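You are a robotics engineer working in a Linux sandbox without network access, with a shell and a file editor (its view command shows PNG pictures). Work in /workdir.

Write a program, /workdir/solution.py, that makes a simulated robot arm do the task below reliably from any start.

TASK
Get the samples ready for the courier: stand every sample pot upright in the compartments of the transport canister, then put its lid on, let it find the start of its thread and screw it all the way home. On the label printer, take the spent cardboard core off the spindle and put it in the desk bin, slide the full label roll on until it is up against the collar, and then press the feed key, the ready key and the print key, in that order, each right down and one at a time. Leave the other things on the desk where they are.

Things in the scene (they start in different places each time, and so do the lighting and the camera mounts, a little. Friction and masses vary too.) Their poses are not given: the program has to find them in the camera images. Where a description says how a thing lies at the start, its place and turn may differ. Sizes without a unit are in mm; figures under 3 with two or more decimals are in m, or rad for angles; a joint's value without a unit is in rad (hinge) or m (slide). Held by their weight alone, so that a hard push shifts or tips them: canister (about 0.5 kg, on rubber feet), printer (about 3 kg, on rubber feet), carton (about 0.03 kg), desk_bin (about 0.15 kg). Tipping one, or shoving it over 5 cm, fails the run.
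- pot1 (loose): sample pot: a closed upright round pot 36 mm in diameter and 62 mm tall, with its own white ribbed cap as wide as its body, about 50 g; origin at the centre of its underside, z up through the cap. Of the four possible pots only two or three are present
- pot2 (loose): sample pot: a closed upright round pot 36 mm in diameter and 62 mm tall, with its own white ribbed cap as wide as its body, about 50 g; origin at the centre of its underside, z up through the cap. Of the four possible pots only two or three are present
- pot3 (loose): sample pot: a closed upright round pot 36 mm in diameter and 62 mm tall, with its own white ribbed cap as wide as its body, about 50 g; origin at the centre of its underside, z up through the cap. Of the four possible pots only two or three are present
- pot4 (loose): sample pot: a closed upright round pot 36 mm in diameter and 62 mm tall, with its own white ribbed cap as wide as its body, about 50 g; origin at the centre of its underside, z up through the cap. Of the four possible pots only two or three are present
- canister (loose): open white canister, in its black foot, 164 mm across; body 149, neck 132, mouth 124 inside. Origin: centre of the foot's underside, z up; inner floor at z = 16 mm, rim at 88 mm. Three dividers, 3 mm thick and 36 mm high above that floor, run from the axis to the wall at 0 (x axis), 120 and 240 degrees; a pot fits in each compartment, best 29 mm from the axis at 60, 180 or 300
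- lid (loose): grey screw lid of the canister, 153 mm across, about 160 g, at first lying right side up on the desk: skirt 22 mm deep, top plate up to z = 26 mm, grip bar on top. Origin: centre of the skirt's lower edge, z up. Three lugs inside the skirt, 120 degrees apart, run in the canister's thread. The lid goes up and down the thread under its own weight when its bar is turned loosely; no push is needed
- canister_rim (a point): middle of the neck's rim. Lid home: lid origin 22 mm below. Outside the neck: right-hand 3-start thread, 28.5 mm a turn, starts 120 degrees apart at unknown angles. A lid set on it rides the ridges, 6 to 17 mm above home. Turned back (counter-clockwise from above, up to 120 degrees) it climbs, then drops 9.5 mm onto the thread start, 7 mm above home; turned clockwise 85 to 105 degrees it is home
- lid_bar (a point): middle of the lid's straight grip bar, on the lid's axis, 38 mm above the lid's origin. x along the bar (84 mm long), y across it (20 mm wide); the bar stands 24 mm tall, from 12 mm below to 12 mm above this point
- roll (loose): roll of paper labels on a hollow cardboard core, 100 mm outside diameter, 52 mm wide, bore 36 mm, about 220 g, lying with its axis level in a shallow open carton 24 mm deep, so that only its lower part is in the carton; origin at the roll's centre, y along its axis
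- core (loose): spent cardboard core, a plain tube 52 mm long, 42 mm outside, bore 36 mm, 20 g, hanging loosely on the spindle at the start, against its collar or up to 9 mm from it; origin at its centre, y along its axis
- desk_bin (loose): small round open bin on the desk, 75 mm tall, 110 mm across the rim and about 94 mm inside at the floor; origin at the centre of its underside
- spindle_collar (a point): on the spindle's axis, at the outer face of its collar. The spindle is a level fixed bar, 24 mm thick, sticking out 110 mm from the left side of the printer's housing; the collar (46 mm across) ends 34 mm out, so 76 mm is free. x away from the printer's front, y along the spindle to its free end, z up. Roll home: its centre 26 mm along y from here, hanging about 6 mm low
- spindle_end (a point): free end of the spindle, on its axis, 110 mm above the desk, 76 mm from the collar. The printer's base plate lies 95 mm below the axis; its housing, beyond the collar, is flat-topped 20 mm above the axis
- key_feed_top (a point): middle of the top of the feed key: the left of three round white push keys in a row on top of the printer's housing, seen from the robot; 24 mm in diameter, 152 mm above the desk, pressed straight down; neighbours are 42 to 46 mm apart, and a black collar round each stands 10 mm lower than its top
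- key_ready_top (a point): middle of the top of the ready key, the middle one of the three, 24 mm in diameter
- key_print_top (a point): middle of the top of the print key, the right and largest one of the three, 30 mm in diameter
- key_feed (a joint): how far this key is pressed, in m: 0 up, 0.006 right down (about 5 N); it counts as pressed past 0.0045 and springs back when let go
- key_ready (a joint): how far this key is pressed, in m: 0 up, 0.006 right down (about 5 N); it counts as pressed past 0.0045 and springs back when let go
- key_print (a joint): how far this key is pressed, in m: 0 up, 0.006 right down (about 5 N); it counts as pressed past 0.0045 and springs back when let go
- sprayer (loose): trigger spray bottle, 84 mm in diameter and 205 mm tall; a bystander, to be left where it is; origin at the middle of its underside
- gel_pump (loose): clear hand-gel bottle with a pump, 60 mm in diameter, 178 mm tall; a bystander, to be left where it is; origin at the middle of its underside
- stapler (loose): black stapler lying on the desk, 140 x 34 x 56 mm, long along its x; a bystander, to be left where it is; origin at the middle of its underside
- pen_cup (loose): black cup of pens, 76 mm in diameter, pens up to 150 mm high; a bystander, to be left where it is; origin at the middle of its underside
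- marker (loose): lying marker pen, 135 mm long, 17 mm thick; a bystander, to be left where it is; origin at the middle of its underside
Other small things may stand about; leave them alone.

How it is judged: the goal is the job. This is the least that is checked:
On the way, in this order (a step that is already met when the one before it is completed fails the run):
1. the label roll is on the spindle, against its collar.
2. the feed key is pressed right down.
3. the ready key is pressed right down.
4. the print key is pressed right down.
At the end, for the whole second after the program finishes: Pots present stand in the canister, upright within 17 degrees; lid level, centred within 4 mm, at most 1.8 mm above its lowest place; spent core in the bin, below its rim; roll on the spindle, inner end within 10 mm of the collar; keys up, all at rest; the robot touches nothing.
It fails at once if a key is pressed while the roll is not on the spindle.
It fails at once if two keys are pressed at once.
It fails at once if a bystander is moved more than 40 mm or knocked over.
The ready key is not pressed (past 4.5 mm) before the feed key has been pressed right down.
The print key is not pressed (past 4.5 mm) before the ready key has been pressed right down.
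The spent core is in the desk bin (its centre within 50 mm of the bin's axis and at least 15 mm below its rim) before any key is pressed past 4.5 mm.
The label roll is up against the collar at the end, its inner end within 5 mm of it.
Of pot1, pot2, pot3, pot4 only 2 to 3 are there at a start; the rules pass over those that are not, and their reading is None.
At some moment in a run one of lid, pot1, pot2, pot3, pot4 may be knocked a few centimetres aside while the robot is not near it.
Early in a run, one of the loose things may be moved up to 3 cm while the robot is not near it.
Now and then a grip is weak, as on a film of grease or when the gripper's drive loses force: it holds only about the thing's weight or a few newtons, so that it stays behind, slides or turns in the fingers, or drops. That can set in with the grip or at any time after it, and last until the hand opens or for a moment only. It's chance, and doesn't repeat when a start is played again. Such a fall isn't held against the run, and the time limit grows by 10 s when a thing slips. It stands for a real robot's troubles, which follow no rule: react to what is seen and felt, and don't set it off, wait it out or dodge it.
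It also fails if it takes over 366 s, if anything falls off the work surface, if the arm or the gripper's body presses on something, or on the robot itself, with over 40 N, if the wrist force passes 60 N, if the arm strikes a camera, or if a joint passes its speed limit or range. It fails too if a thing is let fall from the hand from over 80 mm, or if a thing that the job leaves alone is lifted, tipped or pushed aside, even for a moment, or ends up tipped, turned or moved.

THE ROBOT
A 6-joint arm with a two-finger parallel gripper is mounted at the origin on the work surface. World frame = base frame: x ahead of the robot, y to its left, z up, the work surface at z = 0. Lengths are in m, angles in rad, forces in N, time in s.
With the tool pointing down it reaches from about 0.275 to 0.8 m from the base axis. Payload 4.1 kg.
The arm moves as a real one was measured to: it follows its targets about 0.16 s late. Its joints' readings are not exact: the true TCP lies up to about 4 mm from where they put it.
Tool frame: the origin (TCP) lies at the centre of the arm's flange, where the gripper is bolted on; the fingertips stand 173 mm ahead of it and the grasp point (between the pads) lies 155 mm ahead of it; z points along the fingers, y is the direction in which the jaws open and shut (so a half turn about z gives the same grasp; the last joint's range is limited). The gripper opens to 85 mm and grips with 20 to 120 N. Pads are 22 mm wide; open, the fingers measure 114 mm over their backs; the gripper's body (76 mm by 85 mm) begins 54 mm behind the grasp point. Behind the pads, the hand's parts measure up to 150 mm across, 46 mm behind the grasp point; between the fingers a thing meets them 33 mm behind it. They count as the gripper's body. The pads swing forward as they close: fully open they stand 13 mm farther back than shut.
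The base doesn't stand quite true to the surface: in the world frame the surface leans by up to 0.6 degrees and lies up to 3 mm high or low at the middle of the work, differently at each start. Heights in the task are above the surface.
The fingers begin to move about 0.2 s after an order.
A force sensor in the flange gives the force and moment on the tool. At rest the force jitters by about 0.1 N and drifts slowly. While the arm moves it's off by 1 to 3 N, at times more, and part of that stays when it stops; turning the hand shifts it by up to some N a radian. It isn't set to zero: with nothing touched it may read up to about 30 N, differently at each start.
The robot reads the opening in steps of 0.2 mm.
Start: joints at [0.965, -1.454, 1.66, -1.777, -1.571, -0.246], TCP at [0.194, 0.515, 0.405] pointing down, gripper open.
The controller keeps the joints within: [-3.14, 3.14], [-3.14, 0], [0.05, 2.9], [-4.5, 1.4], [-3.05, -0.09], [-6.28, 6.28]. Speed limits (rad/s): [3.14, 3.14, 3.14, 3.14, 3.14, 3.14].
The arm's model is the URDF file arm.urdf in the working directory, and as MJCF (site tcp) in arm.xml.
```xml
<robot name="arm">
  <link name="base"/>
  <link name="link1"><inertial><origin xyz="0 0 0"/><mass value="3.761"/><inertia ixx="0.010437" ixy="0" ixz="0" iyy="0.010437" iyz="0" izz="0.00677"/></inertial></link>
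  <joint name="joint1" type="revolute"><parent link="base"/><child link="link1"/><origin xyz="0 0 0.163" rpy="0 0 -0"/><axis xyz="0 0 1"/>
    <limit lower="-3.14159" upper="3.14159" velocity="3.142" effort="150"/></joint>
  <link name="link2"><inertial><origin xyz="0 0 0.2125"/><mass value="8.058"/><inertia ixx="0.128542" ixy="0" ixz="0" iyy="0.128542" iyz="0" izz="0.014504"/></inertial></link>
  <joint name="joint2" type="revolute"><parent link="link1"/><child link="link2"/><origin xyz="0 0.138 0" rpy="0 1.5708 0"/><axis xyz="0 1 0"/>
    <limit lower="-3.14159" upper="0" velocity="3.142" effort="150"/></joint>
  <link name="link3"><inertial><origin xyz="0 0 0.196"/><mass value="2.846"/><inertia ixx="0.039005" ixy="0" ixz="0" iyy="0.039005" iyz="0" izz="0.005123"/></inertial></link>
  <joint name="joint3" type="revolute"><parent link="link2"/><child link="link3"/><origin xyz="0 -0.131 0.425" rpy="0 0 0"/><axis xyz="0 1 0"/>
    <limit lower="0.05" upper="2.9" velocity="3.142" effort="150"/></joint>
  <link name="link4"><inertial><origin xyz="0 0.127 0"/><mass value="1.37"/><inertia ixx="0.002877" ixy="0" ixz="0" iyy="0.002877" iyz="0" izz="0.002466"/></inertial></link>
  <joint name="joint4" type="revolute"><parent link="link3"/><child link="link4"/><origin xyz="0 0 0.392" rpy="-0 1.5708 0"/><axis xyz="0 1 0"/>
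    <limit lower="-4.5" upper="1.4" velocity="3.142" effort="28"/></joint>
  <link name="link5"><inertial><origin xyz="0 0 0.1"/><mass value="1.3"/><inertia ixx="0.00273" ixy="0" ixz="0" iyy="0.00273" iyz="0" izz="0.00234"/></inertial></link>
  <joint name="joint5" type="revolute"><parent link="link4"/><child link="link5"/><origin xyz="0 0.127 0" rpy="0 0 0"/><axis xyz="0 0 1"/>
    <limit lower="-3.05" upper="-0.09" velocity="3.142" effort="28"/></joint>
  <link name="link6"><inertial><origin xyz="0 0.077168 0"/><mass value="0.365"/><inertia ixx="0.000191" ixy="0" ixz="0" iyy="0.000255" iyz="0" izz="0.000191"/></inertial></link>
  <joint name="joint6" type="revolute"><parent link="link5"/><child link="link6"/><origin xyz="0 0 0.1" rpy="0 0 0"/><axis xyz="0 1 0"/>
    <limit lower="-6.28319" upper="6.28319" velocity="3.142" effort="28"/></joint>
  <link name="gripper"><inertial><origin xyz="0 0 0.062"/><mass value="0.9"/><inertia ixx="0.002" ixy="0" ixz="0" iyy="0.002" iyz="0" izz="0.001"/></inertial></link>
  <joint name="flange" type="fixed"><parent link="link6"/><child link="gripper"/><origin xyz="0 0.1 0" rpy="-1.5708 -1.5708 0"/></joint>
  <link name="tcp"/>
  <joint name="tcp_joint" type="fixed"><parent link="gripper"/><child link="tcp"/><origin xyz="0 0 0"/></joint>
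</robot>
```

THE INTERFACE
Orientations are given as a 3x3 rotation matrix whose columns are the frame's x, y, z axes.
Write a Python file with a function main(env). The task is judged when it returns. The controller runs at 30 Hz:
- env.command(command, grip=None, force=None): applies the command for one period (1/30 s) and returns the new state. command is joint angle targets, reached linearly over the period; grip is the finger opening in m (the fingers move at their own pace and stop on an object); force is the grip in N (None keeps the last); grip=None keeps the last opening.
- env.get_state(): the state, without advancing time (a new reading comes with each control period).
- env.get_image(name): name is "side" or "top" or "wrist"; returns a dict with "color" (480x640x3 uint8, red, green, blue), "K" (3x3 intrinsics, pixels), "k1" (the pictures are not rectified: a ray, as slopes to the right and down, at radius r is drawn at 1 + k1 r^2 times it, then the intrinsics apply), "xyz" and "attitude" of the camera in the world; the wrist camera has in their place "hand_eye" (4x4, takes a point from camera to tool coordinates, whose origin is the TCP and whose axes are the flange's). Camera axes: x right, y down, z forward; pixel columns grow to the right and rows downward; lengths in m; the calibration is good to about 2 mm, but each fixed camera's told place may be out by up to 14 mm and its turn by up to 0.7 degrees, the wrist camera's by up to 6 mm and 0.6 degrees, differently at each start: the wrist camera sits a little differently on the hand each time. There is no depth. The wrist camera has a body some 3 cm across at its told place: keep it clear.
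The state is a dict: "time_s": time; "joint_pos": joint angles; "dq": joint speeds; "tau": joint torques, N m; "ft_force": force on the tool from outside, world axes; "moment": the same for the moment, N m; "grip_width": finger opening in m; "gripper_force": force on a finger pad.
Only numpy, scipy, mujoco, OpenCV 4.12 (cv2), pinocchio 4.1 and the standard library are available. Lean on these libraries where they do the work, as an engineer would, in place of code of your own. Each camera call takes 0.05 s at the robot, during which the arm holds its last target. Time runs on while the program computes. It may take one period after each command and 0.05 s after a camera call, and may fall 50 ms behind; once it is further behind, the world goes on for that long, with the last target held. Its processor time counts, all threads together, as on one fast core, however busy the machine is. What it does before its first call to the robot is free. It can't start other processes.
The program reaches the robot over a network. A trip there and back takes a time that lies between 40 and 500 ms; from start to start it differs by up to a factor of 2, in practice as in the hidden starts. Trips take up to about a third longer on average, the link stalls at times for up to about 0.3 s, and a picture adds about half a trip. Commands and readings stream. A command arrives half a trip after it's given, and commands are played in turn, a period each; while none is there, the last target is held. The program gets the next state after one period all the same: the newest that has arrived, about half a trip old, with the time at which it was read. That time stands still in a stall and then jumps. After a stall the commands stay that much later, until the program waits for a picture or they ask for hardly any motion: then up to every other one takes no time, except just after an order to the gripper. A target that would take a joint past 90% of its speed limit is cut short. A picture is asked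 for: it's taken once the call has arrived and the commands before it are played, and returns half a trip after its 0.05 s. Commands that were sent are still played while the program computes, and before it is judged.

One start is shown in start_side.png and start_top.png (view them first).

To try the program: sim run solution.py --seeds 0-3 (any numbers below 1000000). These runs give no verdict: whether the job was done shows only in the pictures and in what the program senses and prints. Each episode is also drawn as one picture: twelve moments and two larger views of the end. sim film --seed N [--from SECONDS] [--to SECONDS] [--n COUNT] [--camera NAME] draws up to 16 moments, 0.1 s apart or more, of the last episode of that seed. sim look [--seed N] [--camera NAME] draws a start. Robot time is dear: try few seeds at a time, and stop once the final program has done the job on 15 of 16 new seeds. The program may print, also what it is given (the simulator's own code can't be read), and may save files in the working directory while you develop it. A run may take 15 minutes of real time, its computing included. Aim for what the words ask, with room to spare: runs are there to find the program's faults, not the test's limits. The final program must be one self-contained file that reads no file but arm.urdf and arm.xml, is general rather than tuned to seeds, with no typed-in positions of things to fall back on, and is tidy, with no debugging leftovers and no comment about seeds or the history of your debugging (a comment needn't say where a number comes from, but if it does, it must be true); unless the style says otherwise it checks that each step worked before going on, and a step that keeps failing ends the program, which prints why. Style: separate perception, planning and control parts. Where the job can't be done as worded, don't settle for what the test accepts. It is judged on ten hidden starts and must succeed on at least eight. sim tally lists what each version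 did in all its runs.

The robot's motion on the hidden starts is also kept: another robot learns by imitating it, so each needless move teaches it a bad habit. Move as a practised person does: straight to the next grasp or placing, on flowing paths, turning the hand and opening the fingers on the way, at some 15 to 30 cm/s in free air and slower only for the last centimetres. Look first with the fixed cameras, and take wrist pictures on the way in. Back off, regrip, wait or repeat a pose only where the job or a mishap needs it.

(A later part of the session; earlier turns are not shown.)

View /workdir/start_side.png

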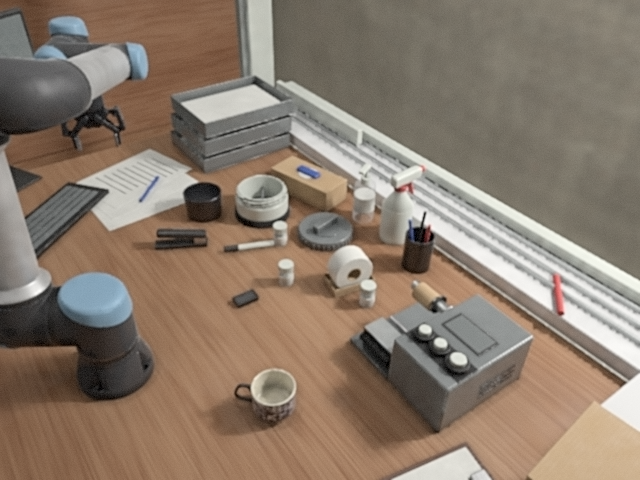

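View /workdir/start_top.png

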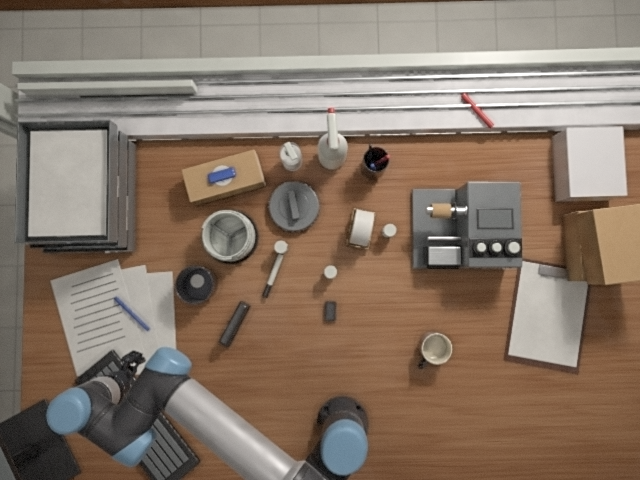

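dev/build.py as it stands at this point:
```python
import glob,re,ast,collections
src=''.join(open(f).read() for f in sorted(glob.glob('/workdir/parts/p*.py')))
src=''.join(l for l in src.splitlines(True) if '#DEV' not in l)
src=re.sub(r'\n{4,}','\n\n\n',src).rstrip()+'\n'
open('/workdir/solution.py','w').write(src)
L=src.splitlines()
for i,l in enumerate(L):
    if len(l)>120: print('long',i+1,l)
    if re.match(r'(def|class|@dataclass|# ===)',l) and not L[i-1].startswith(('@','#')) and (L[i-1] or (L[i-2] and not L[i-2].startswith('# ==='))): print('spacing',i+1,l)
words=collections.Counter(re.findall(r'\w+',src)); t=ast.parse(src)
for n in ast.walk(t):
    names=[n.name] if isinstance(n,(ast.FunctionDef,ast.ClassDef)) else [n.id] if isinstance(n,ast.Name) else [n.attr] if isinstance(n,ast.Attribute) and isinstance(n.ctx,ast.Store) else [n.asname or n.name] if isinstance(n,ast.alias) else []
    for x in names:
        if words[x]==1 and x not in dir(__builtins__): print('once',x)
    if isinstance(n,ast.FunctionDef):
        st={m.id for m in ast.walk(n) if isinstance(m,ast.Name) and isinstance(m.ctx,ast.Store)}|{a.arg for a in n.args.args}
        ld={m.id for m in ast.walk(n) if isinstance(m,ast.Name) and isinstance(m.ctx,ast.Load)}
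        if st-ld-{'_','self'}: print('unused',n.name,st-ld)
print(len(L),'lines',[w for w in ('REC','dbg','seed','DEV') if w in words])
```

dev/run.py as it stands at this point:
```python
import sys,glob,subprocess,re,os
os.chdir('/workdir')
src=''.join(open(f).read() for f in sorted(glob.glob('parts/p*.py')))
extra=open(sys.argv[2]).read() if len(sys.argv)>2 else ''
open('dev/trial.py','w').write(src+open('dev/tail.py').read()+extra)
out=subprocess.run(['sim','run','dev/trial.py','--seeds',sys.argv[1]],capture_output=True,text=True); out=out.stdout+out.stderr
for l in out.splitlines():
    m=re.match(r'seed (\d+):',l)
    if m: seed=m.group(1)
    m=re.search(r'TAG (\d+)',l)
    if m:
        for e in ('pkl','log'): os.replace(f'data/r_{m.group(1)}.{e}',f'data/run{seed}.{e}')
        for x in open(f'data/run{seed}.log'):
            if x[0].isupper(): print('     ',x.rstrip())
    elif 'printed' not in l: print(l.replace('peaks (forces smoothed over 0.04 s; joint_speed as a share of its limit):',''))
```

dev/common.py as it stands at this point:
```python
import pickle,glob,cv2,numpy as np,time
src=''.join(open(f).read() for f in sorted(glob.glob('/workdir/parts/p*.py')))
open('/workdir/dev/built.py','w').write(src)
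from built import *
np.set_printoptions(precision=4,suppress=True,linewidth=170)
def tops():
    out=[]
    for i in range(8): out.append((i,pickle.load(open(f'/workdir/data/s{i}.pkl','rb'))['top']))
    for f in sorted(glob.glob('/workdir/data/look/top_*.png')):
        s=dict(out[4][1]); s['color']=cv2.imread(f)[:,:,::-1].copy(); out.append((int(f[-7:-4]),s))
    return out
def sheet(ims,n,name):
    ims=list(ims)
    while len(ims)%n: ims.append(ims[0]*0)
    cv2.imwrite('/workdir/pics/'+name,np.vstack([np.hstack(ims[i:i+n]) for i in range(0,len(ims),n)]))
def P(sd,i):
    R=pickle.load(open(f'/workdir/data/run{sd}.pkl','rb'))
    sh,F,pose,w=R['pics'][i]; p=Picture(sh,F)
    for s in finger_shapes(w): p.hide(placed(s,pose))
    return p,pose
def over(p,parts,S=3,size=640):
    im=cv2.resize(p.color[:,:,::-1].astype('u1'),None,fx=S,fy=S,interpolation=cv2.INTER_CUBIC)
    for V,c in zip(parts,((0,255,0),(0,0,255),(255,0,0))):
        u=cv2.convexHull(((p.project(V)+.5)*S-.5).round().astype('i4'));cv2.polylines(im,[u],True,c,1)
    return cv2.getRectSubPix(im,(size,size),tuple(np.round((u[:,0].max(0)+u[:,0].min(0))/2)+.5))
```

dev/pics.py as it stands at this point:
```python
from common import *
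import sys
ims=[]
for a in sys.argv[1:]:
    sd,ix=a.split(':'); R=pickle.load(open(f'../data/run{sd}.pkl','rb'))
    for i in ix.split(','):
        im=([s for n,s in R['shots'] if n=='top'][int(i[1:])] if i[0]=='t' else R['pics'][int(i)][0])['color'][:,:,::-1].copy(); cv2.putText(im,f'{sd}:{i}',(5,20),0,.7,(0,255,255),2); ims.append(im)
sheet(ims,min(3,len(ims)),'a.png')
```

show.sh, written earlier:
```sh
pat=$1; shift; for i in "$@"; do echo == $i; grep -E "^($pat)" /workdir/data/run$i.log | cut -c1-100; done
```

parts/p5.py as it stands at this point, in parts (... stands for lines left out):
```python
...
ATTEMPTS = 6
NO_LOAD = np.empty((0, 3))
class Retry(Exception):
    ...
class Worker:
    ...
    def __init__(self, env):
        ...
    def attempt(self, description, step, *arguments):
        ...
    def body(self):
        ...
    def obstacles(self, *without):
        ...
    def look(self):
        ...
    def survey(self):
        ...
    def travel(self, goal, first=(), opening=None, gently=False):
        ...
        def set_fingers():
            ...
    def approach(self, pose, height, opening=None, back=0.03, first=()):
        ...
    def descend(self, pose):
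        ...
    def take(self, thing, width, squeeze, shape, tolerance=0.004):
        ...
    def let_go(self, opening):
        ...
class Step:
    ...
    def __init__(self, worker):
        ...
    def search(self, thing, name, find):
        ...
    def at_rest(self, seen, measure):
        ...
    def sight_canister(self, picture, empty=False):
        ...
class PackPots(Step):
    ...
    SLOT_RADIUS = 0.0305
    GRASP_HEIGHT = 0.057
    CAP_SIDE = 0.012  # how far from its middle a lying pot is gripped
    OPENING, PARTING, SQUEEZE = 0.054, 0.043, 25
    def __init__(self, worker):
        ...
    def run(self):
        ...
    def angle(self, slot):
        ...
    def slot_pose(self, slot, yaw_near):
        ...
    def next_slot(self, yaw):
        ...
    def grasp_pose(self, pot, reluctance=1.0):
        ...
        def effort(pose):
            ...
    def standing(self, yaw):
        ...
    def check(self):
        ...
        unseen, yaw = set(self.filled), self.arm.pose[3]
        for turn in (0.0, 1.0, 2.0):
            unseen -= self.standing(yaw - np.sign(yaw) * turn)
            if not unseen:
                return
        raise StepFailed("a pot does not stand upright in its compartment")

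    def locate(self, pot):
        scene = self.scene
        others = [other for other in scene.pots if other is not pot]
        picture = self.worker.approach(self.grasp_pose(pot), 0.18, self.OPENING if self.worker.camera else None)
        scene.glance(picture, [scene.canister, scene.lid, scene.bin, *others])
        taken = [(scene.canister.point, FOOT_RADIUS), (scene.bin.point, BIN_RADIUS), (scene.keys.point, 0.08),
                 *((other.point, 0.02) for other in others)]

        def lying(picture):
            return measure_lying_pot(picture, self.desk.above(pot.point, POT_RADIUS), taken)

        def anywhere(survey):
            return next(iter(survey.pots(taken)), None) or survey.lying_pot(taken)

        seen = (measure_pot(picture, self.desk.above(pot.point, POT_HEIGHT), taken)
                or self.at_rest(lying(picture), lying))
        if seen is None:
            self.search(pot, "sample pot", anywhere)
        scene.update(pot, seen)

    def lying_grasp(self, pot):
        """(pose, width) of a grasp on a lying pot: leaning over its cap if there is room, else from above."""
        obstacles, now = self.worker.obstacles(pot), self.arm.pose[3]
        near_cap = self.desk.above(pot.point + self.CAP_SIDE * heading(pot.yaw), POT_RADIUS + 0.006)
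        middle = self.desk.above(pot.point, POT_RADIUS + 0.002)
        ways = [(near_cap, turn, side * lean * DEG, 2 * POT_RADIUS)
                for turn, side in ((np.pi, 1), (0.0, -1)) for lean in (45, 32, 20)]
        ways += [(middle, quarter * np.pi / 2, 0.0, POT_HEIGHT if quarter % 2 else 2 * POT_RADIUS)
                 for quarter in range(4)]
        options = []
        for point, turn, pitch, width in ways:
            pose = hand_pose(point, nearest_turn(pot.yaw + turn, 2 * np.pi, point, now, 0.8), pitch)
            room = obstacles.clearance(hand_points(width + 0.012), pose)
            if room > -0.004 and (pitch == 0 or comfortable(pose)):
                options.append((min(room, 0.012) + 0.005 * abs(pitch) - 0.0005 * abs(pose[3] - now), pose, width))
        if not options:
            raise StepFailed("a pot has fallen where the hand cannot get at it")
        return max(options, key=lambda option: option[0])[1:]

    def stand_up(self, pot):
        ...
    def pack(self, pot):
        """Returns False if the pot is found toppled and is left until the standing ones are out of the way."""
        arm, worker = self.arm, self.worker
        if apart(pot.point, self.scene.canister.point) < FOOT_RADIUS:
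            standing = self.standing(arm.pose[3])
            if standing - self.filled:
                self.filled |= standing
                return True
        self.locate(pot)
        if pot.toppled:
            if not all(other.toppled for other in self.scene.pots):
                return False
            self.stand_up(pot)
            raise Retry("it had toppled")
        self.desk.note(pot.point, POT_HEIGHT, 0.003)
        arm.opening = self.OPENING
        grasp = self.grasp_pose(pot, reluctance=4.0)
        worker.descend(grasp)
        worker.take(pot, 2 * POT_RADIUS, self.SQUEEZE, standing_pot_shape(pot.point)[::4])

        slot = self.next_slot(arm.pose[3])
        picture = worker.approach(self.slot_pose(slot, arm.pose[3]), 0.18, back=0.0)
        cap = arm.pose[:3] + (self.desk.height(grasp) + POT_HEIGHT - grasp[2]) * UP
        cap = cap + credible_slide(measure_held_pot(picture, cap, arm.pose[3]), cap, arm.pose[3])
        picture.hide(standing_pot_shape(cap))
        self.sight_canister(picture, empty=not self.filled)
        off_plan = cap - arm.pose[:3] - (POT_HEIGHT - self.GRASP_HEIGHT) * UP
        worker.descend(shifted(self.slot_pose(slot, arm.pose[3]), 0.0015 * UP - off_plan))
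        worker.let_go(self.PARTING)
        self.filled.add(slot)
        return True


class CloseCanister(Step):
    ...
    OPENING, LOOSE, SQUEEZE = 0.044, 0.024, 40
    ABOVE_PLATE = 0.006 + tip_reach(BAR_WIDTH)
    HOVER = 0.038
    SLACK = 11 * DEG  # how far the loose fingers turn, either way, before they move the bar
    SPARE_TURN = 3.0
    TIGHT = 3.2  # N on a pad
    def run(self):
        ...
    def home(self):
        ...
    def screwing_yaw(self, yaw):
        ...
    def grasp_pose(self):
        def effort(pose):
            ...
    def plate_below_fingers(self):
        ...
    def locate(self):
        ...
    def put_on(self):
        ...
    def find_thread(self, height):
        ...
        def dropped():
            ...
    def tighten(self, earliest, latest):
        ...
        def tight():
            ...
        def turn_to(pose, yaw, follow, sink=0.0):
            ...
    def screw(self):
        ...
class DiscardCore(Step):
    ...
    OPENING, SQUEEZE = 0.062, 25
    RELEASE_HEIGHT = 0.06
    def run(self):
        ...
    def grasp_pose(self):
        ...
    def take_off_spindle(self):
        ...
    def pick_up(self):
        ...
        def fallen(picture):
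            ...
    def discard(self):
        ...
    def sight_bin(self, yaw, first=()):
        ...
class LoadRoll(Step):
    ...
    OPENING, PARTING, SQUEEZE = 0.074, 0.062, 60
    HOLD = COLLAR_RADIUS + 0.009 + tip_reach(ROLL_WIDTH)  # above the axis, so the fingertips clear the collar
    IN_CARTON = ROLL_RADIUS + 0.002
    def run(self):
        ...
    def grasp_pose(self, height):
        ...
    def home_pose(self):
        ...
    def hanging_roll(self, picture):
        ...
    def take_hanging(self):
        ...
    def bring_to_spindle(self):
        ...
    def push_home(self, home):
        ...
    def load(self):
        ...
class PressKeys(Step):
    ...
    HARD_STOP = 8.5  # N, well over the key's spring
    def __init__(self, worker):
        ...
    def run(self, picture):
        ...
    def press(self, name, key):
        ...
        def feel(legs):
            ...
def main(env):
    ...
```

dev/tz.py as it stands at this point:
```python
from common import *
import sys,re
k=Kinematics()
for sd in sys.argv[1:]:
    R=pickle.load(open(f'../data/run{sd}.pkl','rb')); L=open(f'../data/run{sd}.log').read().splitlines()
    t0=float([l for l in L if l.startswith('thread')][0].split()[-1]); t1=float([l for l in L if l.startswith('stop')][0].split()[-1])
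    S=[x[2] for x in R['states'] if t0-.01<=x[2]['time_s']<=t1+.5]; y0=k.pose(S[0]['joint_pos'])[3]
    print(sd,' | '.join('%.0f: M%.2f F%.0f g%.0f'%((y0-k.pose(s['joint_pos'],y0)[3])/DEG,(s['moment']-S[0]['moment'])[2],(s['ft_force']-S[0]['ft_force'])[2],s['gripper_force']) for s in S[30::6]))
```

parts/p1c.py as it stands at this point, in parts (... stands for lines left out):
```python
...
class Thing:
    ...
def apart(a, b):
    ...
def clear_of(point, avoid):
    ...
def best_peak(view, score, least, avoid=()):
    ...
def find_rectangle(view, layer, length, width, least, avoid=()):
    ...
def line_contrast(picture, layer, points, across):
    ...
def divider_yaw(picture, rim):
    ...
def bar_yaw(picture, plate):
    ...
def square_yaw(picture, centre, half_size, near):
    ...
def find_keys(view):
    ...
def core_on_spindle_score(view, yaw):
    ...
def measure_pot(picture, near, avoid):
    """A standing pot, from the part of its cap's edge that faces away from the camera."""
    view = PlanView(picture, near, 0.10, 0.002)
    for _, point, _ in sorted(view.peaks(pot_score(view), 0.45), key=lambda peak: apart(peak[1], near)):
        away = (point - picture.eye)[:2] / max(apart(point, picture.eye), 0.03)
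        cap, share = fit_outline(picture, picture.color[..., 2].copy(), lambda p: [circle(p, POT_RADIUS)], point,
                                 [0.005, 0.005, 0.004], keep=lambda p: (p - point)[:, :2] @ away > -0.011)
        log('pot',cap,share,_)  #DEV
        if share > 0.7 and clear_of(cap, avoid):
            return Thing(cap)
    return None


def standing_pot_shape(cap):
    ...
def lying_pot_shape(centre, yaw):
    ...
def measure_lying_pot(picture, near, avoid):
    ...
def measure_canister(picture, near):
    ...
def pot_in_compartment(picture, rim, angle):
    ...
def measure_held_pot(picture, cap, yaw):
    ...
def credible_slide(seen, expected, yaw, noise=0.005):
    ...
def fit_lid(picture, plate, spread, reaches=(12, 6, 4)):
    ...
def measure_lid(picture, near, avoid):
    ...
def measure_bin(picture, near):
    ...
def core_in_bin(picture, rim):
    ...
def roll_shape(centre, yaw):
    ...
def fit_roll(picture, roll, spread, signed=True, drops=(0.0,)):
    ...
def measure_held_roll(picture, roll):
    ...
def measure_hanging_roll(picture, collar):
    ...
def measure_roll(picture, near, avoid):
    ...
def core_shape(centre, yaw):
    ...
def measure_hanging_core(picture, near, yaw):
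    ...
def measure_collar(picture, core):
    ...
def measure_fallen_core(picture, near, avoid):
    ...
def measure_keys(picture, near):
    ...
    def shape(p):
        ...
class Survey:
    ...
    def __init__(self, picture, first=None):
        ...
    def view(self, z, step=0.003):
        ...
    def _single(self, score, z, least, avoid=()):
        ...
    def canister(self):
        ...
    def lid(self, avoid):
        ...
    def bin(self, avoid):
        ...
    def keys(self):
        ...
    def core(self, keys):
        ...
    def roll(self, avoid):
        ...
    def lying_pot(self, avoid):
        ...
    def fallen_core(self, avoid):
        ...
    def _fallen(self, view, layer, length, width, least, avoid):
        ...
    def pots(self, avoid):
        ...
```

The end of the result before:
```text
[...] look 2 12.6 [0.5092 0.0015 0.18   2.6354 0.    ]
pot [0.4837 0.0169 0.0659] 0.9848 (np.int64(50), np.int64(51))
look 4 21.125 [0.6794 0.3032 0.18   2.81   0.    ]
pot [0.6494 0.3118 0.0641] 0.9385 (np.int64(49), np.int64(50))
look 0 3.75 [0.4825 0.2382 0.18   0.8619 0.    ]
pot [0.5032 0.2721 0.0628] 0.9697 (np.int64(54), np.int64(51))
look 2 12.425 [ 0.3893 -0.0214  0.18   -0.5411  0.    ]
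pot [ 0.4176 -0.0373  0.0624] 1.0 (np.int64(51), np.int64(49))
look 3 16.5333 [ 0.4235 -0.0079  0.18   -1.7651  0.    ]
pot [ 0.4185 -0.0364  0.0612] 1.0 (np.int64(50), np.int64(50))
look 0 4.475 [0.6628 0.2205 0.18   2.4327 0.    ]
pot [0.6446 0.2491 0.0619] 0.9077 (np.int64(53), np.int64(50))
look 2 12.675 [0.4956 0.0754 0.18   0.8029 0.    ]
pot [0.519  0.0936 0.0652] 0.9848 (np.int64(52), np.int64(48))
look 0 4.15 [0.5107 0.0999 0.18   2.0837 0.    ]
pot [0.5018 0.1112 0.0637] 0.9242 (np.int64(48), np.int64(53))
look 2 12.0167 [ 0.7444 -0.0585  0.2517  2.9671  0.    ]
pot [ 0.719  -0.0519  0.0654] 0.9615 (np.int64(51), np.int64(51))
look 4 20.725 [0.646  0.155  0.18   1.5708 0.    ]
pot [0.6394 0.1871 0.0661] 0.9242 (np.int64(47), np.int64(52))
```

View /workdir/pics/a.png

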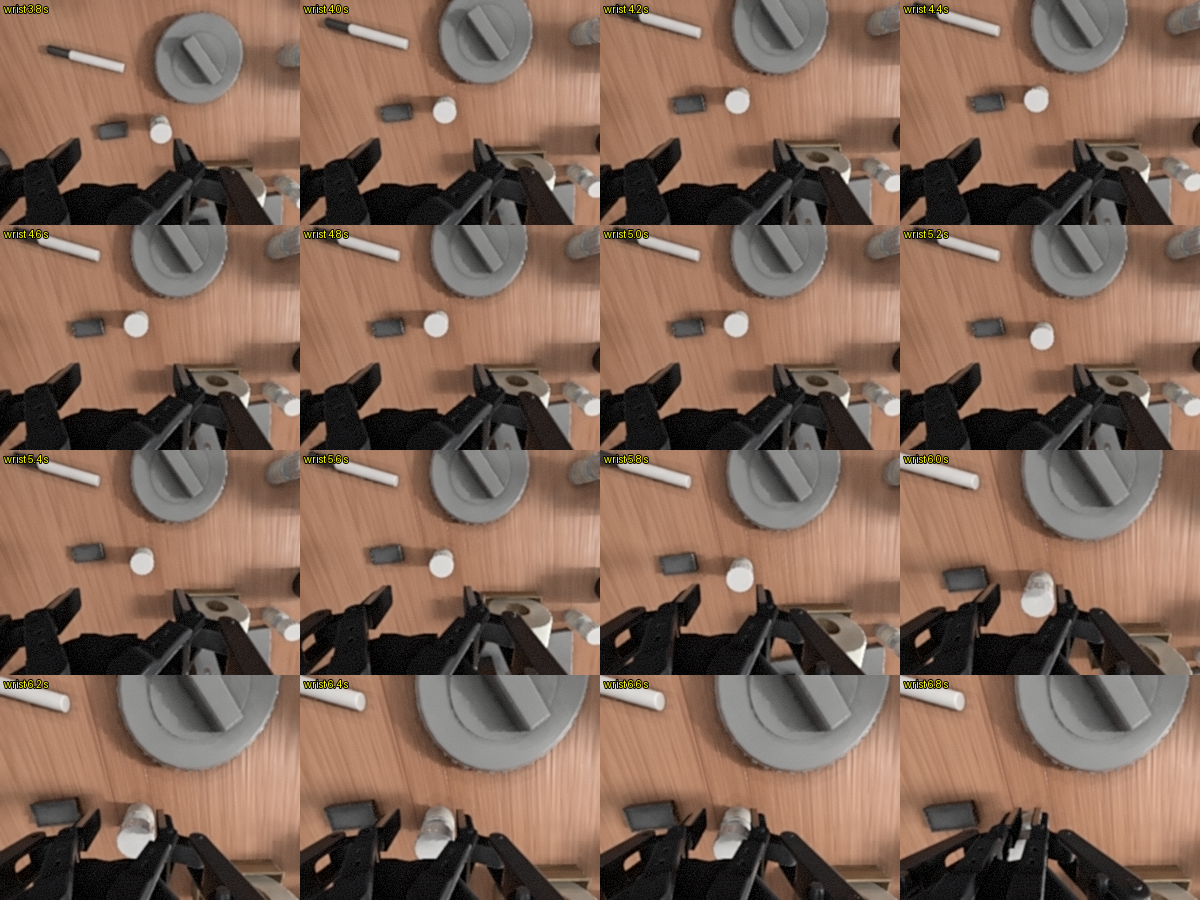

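```bash
cd /workdir; python - <<'E'
s=open('parts/p5.py').read()
a=s.index('    def locate(self, pot):'); b=s.index('    def lying_grasp')
new='''    def places_taken(self, pot):
        """(place, radius) of whatever could be mistaken for this pot."""
        scene = self.scene
        return [(scene.canister.point, FOOT_RADIUS), (scene.bin.point, BIN_RADIUS), (scene.keys.point, 0.08),
                *((other.point, 0.02) for other in scene.pots if other is not pot)]

    def look_widely(self, pot):
        """Find the pot, standing or lying, from high enough to see its surroundings too."""
        scene = self.scene
        picture = self.worker.approach(self.grasp_pose(pot), 0.18, self.OPENING if self.worker.camera else None, 0.04)
        others = [other for other in scene.pots if other is not pot]
        scene.glance(picture, [scene.canister, scene.lid, scene.bin, *others])
        taken = self.places_taken(pot)

        def lying(picture):
            return measure_lying_pot(picture, self.desk.above(pot.point, POT_RADIUS), taken)

        def anywhere(survey):
            return next(iter(survey.pots(taken)), None) or survey.lying_pot(taken)

        seen = (measure_pot(picture, self.desk.above(pot.point, POT_HEIGHT), taken)
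                or self.at_rest(lying(picture), lying))
        if seen is None:
            self.search(pot, "sample pot", anywhere)
        scene.update(pot, seen)

    def locate(self, pot):
        """Measure the pot from just above it, so that the picture is fresh when the fingers go down."""
        reluctance = 1.0
        if self.worker.camera is None or pot.toppled:
            self.look_widely(pot)
            reluctance = 4.0
        if pot.toppled:
            return
        picture = self.worker.approach(self.grasp_pose(pot, reluctance), POT_HEIGHT + 0.044, self.OPENING, 0.022)
        seen = measure_pot(picture, self.desk.above(pot.point, POT_HEIGHT), self.places_taken(pot))
        if seen is None:
            log('WIDE')  #DEV
            self.look_widely(pot)
        else:
            self.scene.update(pot, seen)

'''
s=s[:a]+new+s[b:]
x="        arm.opening = self.OPENING\n        grasp = self.grasp_pose(pot, reluctance=4.0)"
assert x in s
s=s.replace(x,"        grasp = self.grasp_pose(pot, reluctance=4.0)")
open('parts/p5.py','w').write(s)
E
python dev/build.py; python dev/run.py 306,20,19,14; cd dev; sh show.sh "^pot |^look [0-8] |held pot|^grip 0.0[23]|^clear" 306 20 19 14
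```

```text
once main
1995 lines []
seed 306: ran (90.23 s, 1.71 s of it while the program computed)
   {'wrist_N': 23.05, 'joint_speed': 0.64}
      Done: samples packed, printer reloaded, keys pressed.
      End 83.625
seed 20: ran (77.94 s, 1.63 s of it while the program computed)
   {'wrist_N': 24.9, 'joint_speed': 0.67}
      Done: samples packed, printer reloaded, keys pressed.
      End 72.2167
seed 19: ran (83.17 s, 1.57 s of it while the program computed)
   {'wrist_N': 25.19, 'joint_speed': 0.6}
      Done: samples packed, printer reloaded, keys pressed.
      End 76.9917
seed 14: ran (77.13 s, 1.51 s of it while the program computed)
   {'wrist_N': 23.53, 'joint_speed': 0.56}
      Done: samples packed, printer reloaded, keys pressed.
      End 70.725
seed 14 drawn, picture: /workdir/pics/film_59_14.png
seed 19 drawn, picture: /workdir/pics/film_59_19.png
seed 20 drawn, picture: /workdir/pics/film_59_20.png
seed 306 drawn, picture: /workdir/pics/film_59_306.png
4 run
== 306
clear 0.0304
look 0 4.7583 [ 0.4226 -0.0063  0.18    1.3855  0.    ]
pot [0.428  0.0252 0.0654] 0.9231 (np.int64(49), np.int64(47))
clear 0.0296
look 1 6.625 [0.424  0.0035 0.106  1.3855 0.    ]
pot [0.432  0.0014 0.0636] 0.8701 (np.int64(52), np.int64(39))
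clear 0.0519
grip 0.0352 25.1907 8.275
look 2 11.1 [0.5019 0.3039 0.18   1.7279 0.    ]
held pot -0.0008 0.0 0.8028
clear 0.0352
look 3 15.525 [0.699  0.0984 0.184  2.6354 0.    ]
pot [0.6817 0.1082 0.0668] 0.9077 (np.int64(51), np.int64(51))
clear 0.0344
grip 0.0352 25.2972 17.45
look 4 20.275 [0.5228 0.3555 0.18   3.6826 0.    ]
held pot -0.0 -0.0014 0.6712
clear 0.024
look 5 25.5917 [ 0.6909 -0.1477  0.184   4.0317  0.    ]
pot [ 0.6792 -0.1708  0.0638] 0.9846 (np.int64(50), np.int64(47))
clear 0.0232
grip 0.0352 25.1601 27.525
look 6 31.4667 [0.4687 0.3547 0.18   5.777  0.    ]
held pot 0.0002 -0.0007 0.9
look 7 34.8583 [0.4692 0.3545 0.17   5.777  0.    ]
look 8 37.25 [0.5012 0.1553 0.187  5.2185 0.    ]
== 20
clear 0.0376
look 0 3.65 [0.3601 0.1576 0.18   0.6874 0.    ]
pot [0.3981 0.1958 0.0627] 0.9054 (np.int64(55), np.int64(56))
clear 0.0376
look 1 5.2833 [0.3811 0.1818 0.106  0.6874 0.    ]
pot [0.3913 0.1767 0.0615] 0.7386 (np.int64(48), np.int64(42))
clear 0.032
grip 0.0352 24.8152 6.825
look 2 9.3667 [0.5765 0.0088 0.18   0.2793 0.    ]
held pot -0.0003 -0.0012 0.9041
clear 0.0304
look 3 13.1333 [ 0.6728 -0.1039  0.106  -0.8378  0.    ]
pot [ 0.6848 -0.1199  0.064 ] 0.9479 (np.int64(50), np.int64(49))
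clear 0.0336
grip 0.0352 25.3549 14.7333
look 4 17.0833 [ 0.6121  0.0442  0.18   -1.885   0.    ]
held pot 0.0009 0.0004 0.7222
clear 0.0352
look 5 20.7833 [ 0.5634  0.1846  0.106  -2.9322  0.    ]
pot [0.5445 0.1801 0.0615] 0.9579 (np.int64(50), np.int64(51))
clear 0.0346
grip 0.0352 25.1862 22.3583
look 6 24.775 [ 0.6239 -0.007   0.18   -3.9794  0.    ]
held pot 0.0009 -0.0018 0.8219
look 7 27.8083 [ 0.6235 -0.0068  0.17   -3.9794  0.    ]
look 8 30.9167 [ 0.5652  0.4644  0.1831 -1.9024  0.    ]
== 19
clear 0.0232
look 0 4.3417 [0.4226 0.0747 0.18   1.3855 0.    ]
pot [0.422  0.1    0.0637] 0.9403 (np.int64(52), np.int64(53))
clear 0.021
look 1 6.125 [0.418  0.0784 0.106  1.3855 0.    ]
pot [0.4217 0.0994 0.0623] 0.8958 (np.int64(51), np.int64(51))
clear 0.0212
grip 0.0352 25.4983 7.7917
look 2 9.925 [0.4797 0.1955 0.18   1.5184 0.    ]
held pot -0.0016 -0.0022 0.9394
clear 0.0241
look 3 13.975 [0.6578 0.2253 0.106  0.5061 0.    ]
pot [0.6808 0.2381 0.0684] 0.8125 (np.int64(53), np.int64(51))
clear 0.0249
grip 0.0352 25.1678 15.65
look 4 18.2833 [ 0.4586  0.253   0.18   -0.7156  0.    ]
held pot -0.0032 -0.0039 0.9538
clear 0.0232
look 5 22.7083 [ 0.6212 -0.0093  0.106  -2.6354  0.    ]
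pot [ 0.5701 -0.0332  0.0597] 0.7745 (np.int64(34), np.int64(44))
clear 0.0123
grip 0.0352 25.3978 24.6333
look 6 27.4667 [ 0.51   0.243  0.18  -2.81   0.   ]
held pot -0.0017 -0.0038 0.9846
look 7 30.7083 [ 0.5094  0.2429  0.17   -2.81    0.    ]
look 8 32.975 [ 0.6835  0.1133  0.1835 -2.5918  0.    ]
== 14
clear 0.02
look 0 3.7583 [ 0.3427  0.2264  0.18   -0.1853  0.    ]
pot [0.3868 0.212  0.0628] 0.9552 (np.int64(49), np.int64(51))
clear 0.0168
look 1 5.5583 [ 0.3651  0.216   0.106  -0.1853  0.    ]
pot [0.3876 0.2113 0.0635] 0.8022 (np.int64(51), np.int64(49))
clear 0.0168
grip 0.0352 25.133 7.225
look 2 9.7333 [0.5286 0.3885 0.18   0.2443 0.    ]
held pot -0.0007 -0.0005 0.7183
clear 0.0312
look 3 13.8417 [0.4368 0.2126 0.106  1.1868 0.    ]
pot [0.4479 0.2338 0.0601] 0.84 (np.int64(53), np.int64(52))
clear 0.0336
grip 0.0352 25.1712 15.5
look 4 18.05 [0.5771 0.3723 0.18   2.234  0.    ]
held pot -0.0022 -0.0053 0.9733
look 5 21.3417 [0.5771 0.3728 0.17   2.234  0.    ]
look 6 24.7917 [ 0.7136 -0.0531  0.1817  1.4399  0.    ]
look 7 30.9917 [0.5587 0.3964 0.1555 1.4137 0.    ]
look 8 32.7583 [0.5586 0.3956 0.1335 1.4137 0.    ]
```

```bash
cd /workdir/dev; grep -h "held pot" ../data/run{3,17,18,21,106,119}.log; cat > t22.py <<'E'
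from common import *
ims=[]
for sd,i,c in [(306,1,(.432,.0014,.0636)),(20,1,(.3913,.1767,.0615)),(20,3,(.6848,-.1199,.064)),(20,5,(.5445,.1801,.0615)),(19,1,(.4217,.0994,.0623)),(19,3,(.6808,.2381,.0684)),(19,5,(.5701,-.0332,.0597)),(14,1,(.3876,.2113,.0635)),(14,3,(.4479,.2338,.0601))]:
    p,pose=P(sd,i); ims.append(over(p,[circle(np.array(c),POT_RADIUS)],4,480))
sheet(ims,3,'a.png')
E
python t22.py
```

View /workdir/pics/a.png

```text
held pot -0.0 -0.0021 0.9306
held pot 0.0014 -0.002 0.6438
held pot -0.0013 -0.0023 1.0
held pot -0.0008 0.0008 0.6471
held pot -0.0003 -0.003 0.7403
held pot 0.001 -0.0003 0.8052
held pot -0.0009 -0.0004 0.8143
held pot -0.0012 -0.0028 0.9
held pot -0.0019 -0.006 0.6812
held pot -0.0002 0.001 0.9028
held pot -0.0011 -0.0078 1.0
held pot 0.0004 -0.0007 0.7105
held pot -0.0007 -0.0047 1.0
held pot -0.0017 -0.0016 0.7123
```

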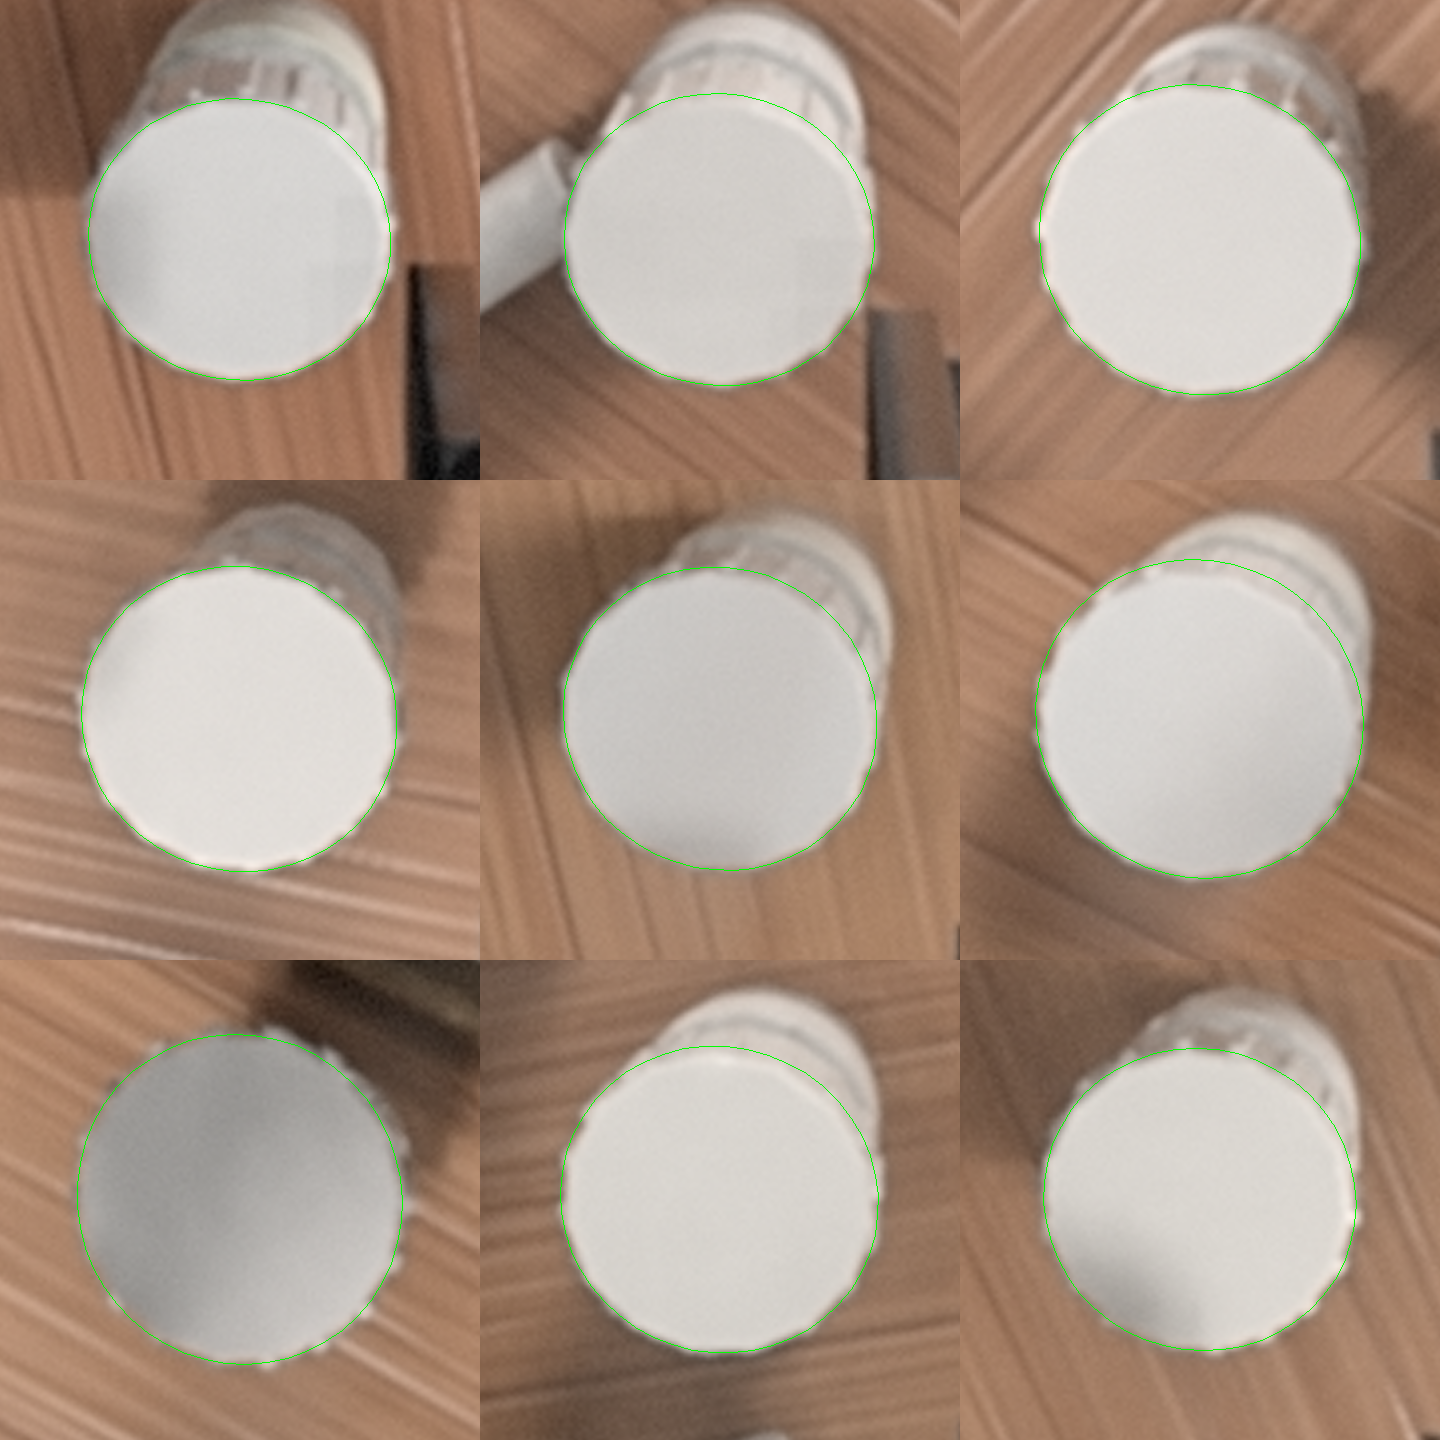

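```bash
cd /workdir/dev; cat > t23.py <<'E'
from common import *
import re
for sd in (306,20,19,14,17,21):
    L=open(f'../data/run{sd}.log').read().splitlines()
    for a,b in zip(L,L[1:]):
        if a.startswith('look') and b.startswith('pot '):
            i=int(a.split()[1]); c=np.array(re.search(r'\[(.*?)\]',b).group(1).split(),float); c[2]=.062
            p,pose=P(sd,i); v=PlanView(p,c,.1,.002); sc,pt,_=min(v.peaks(pot_score(v),.3),key=lambda k:apart(k[1],c))
            away=(pt-p.eye)[:2]/max(apart(pt,p.eye),.03); o=''
            for k,r in ((-.011,(8,4,2)),(-.006,(8,4,2)),(-.006,(8,4,3)),(-.003,(8,4,3))):
                cap,sh=fit_outline(p,p.color[...,2].copy(),lambda q:[circle(q,POT_RADIUS)],pt,[.005,.005,.004],r,keep=lambda q:(q-pt)[:,:2]@away>k)
                o+=' | %.1f %.1f %.1f %.2f'%(*cap*1e3,sh)
            print(sd,i,'%.2f %.2f'%(pose[2],sc),o)
E
python t23.py
```

```text
306 0 0.18 0.93  | 428.0 25.2 65.5 0.92 | 427.8 24.9 64.5 0.95 | 428.0 25.1 65.3 1.00 | 427.9 24.9 64.7 1.00
306 1 0.11 0.79  | 432.0 1.5 63.7 0.87 | 432.0 1.6 63.8 0.88 | 432.1 1.8 64.3 0.97 | 431.9 1.4 63.6 1.00
306 3 0.18 0.81  | 682.4 107.4 63.2 0.88 | 682.3 107.5 63.5 0.95 | 682.2 107.6 64.1 0.98 | 682.3 107.5 63.7 0.98
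306 5 0.18 0.92  | 679.5 -170.7 62.5 0.95 | 679.6 -170.6 62.3 0.96 | 679.6 -170.6 62.5 1.00 | 679.5 -170.7 62.7 1.00
20 0 0.18 0.87  | 398.0 195.8 62.5 0.93 | 398.0 195.9 62.2 0.95 | 398.0 195.9 62.3 1.00 | 397.9 196.0 61.7 1.00
20 1 0.11 0.75  | 391.5 176.9 62.0 0.72 | 391.5 176.8 61.8 0.84 | 391.5 176.8 61.8 0.92 | 391.5 176.9 61.9 0.97
20 3 0.11 0.90  | 684.7 -119.7 63.3 0.90 | 684.7 -119.8 63.4 0.92 | 684.7 -119.8 63.7 0.99 | 684.7 -119.8 63.5 1.00
20 5 0.11 0.90  | 544.7 180.0 61.1 0.95 | 544.5 180.0 61.4 0.95 | 544.4 180.1 61.5 0.99 | 544.3 180.1 61.9 1.00
19 0 0.18 0.91  | 422.0 100.0 63.6 0.93 | 422.0 100.0 63.7 1.00 | 422.0 100.1 63.9 1.00 | 422.0 100.0 63.6 1.00
19 1 0.11 0.89  | 421.7 99.5 62.4 0.90 | 421.8 99.5 62.6 0.99 | 421.8 99.5 62.6 1.00 | 421.8 99.5 62.6 1.00
19 3 0.11 0.89  | 678.6 238.1 63.5 0.69 | 678.4 238.1 63.0 0.82 | 678.6 238.1 63.5 0.90 | 678.7 238.1 63.5 0.97
19 5 0.11 0.79  | 570.2 -33.3 59.2 0.78 | 570.0 -33.2 59.7 0.79 | 570.1 -33.2 59.7 0.87 | 570.1 -33.2 59.7 0.88
14 0 0.18 0.93  | 386.8 212.0 62.9 0.97 | 386.7 212.1 62.2 0.98 | 386.7 212.0 62.4 1.00 | 386.7 212.1 62.3 1.00
14 1 0.11 0.90  | 387.6 211.4 63.5 0.77 | 387.4 211.4 63.0 0.93 | 387.4 211.4 63.0 1.00 | 387.0 211.7 61.9 1.00
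14 3 0.11 0.91  | 447.9 233.9 60.1 0.83 | 448.4 234.2 61.4 0.83 | 448.1 234.0 60.7 0.96 | 448.3 234.2 61.3 0.97
17 0 0.18 0.93  | 492.4 124.1 65.0 0.98 | 492.3 123.8 64.2 1.00 | 492.3 124.0 64.7 1.00 | 492.3 123.8 64.3 1.00
17 2 0.18 0.92  | 628.5 159.4 64.4 0.81 | 628.4 159.5 63.9 0.88 | 628.6 159.4 64.7 1.00 | 628.4 159.5 64.2 1.00
21 0 0.18 0.91  | 507.3 128.8 63.7 0.89 | 507.3 128.8 63.7 0.96 | 507.4 128.8 64.0 1.00 | 507.4 128.8 64.0 1.00
21 2 0.18 0.92  | 483.8 16.6 64.5 0.98 | 483.9 16.4 63.8 1.00 | 483.9 16.5 64.1 1.00 | 484.0 16.3 63.5 1.00
21 4 0.18 0.92  | 649.7 311.2 61.6 0.97 | 649.7 311.2 61.5 1.00 | 649.7 311.2 61.5 1.00 | 649.7 311.2 61.4 1.00
```

```bash
cd /workdir; python - <<'E'
def sub(f,a,b):
    s=open('parts/'+f).read(); assert s.count(a)==1,(f,a,s.count(a)); open('parts/'+f,'w').write(s.replace(a,b))
sub('p1c.py',"[0.005, 0.005, 0.004], keep=lambda p: (p - point)[:, :2] @ away > -0.011)","[0.005, 0.005, 0.004], (8, 4, 3), keep=lambda p: (p - point)[:, :2] @ away > -0.004)")
sub('p1c.py',"if share > 0.7 and clear_of(cap, avoid)","if share > 0.75 and clear_of(cap, avoid)")
E
cd dev; cat > t24.py <<'E'
from common import *
import re,built
lo=[]
for f in sorted(glob.glob('../data/run*.log')):
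    sd=int(re.findall(r'\d+',f)[0]); L=open(f).read().splitlines(); i=None
    if sd<12 and sd!=3: continue
    for b in L:
        if b.startswith('look'): i=int(b.split()[1])
        if b.startswith(('lying pot','pot ')):
            c=np.array(re.search(r'\[(.*?)\]',b).group(1).split(),float)[:3]; c[2]=.062
            out=[]; built.log=lambda *a:out.append(round(a[2],2))
            r=measure_pot(P(sd,i)[0],c,[])
            if b[0]=='l' or out[:1]<[.9]: print(sd,i,b[:5],out,r and round(apart(r.point,c),3))
E
python t24.py
```

```text
13 1 pot [ [np.float64(0.54), np.float64(0.89)] 0.032
13 1 pot [ [0.0, np.float64(0.63), np.float64(0.39), np.float64(0.55), np.float64(0.25)] None
13 1 pot [ [np.float64(0.89)] 0.001
13 1 lying [np.float64(0.86)] 0.003
13 2 lying [np.float64(0.89)] 0.004
13 3 lying [np.float64(0.89)] 0.005
16 1 lying [np.float64(0.6), np.float64(1.0)] 0.037
16 2 lying [np.float64(0.69), np.float64(1.0)] 0.037
16 7 pot [ [np.float64(0.49)] None
16 7 lying [np.float64(0.48)] None
16 8 lying [np.float64(0.48)] None
16 9 pot [ [np.float64(0.73), np.float64(0.49)] None
16 9 pot [ [np.float64(0.49), np.float64(0.7)] None
16 9 lying [np.float64(0.48), np.float64(0.72)] None
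16 10 lying [np.float64(0.48), np.float64(0.72)] None
19 5 pot [ [np.float64(0.87)] 0.0
```

```bash
cd /workdir/dev; for k in 0.007 0.009; do sed -i -E "s/@ away > -0.00[0-9]\)/@ away > -$k)/" ../parts/p1c.py; echo $k; python t24.py | sed 's/np.float64//g'; done; python pics.py 13:1 16:9
```

View /workdir/pics/a.png

```text
0.007
13 1 pot [ [(0.57), (0.8)] 0.032
13 1 pot [ [(0.18), (0.67), (0.42), (0.5), (0.22)] None
13 1 pot [ [(0.76)] 0.001
13 1 lying [(0.76)] 0.003
13 2 lying [(0.8)] 0.004
13 3 lying [(0.78)] 0.004
16 1 lying [(0.55), (0.98)] 0.037
16 2 lying [(0.52), (1.0)] 0.037
16 7 pot [ [(0.49)] None
16 7 lying [(0.48)] None
16 8 lying [(0.51)] None
16 9 pot [ [(0.66), (0.46)] None
16 9 pot [ [(0.42), (0.65)] None
16 9 lying [(0.44), (0.65)] None
16 10 lying [(0.44), (0.63)] None
19 3 pot [ [(0.83)] 0.002
19 5 pot [ [(0.88)] 0.0
0.009
13 1 pot [ [(0.55), (0.72)] None
13 1 pot [ [(0.19), (0.64), (0.35), (0.53), (0.24)] None
13 1 pot [ [(0.72), (0.55), 0.0, (0.36)] None
13 1 lying [(0.7), (0.48), 0.0, (0.35)] None
13 2 lying [(0.78)] 0.004
13 3 lying [(0.76)] 0.004
16 1 lying [(0.5), (0.98)] 0.037
16 2 lying [(0.53), (0.98)] 0.037
16 7 pot [ [(0.47)] None
16 7 lying [(0.47)] None
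16 8 lying [(0.54)] None
16 9 pot [ [(0.65), (0.43)] None
16 9 pot [ [(0.42), (0.62)] None
16 9 lying [(0.52), (0.65)] None
16 10 lying [(0.48), (0.63)] None
19 3 pot [ [(0.85)] 0.002
19 5 pot [ [(0.84)] 0.0
20 1 pot [ [(0.85)] 0.0
```

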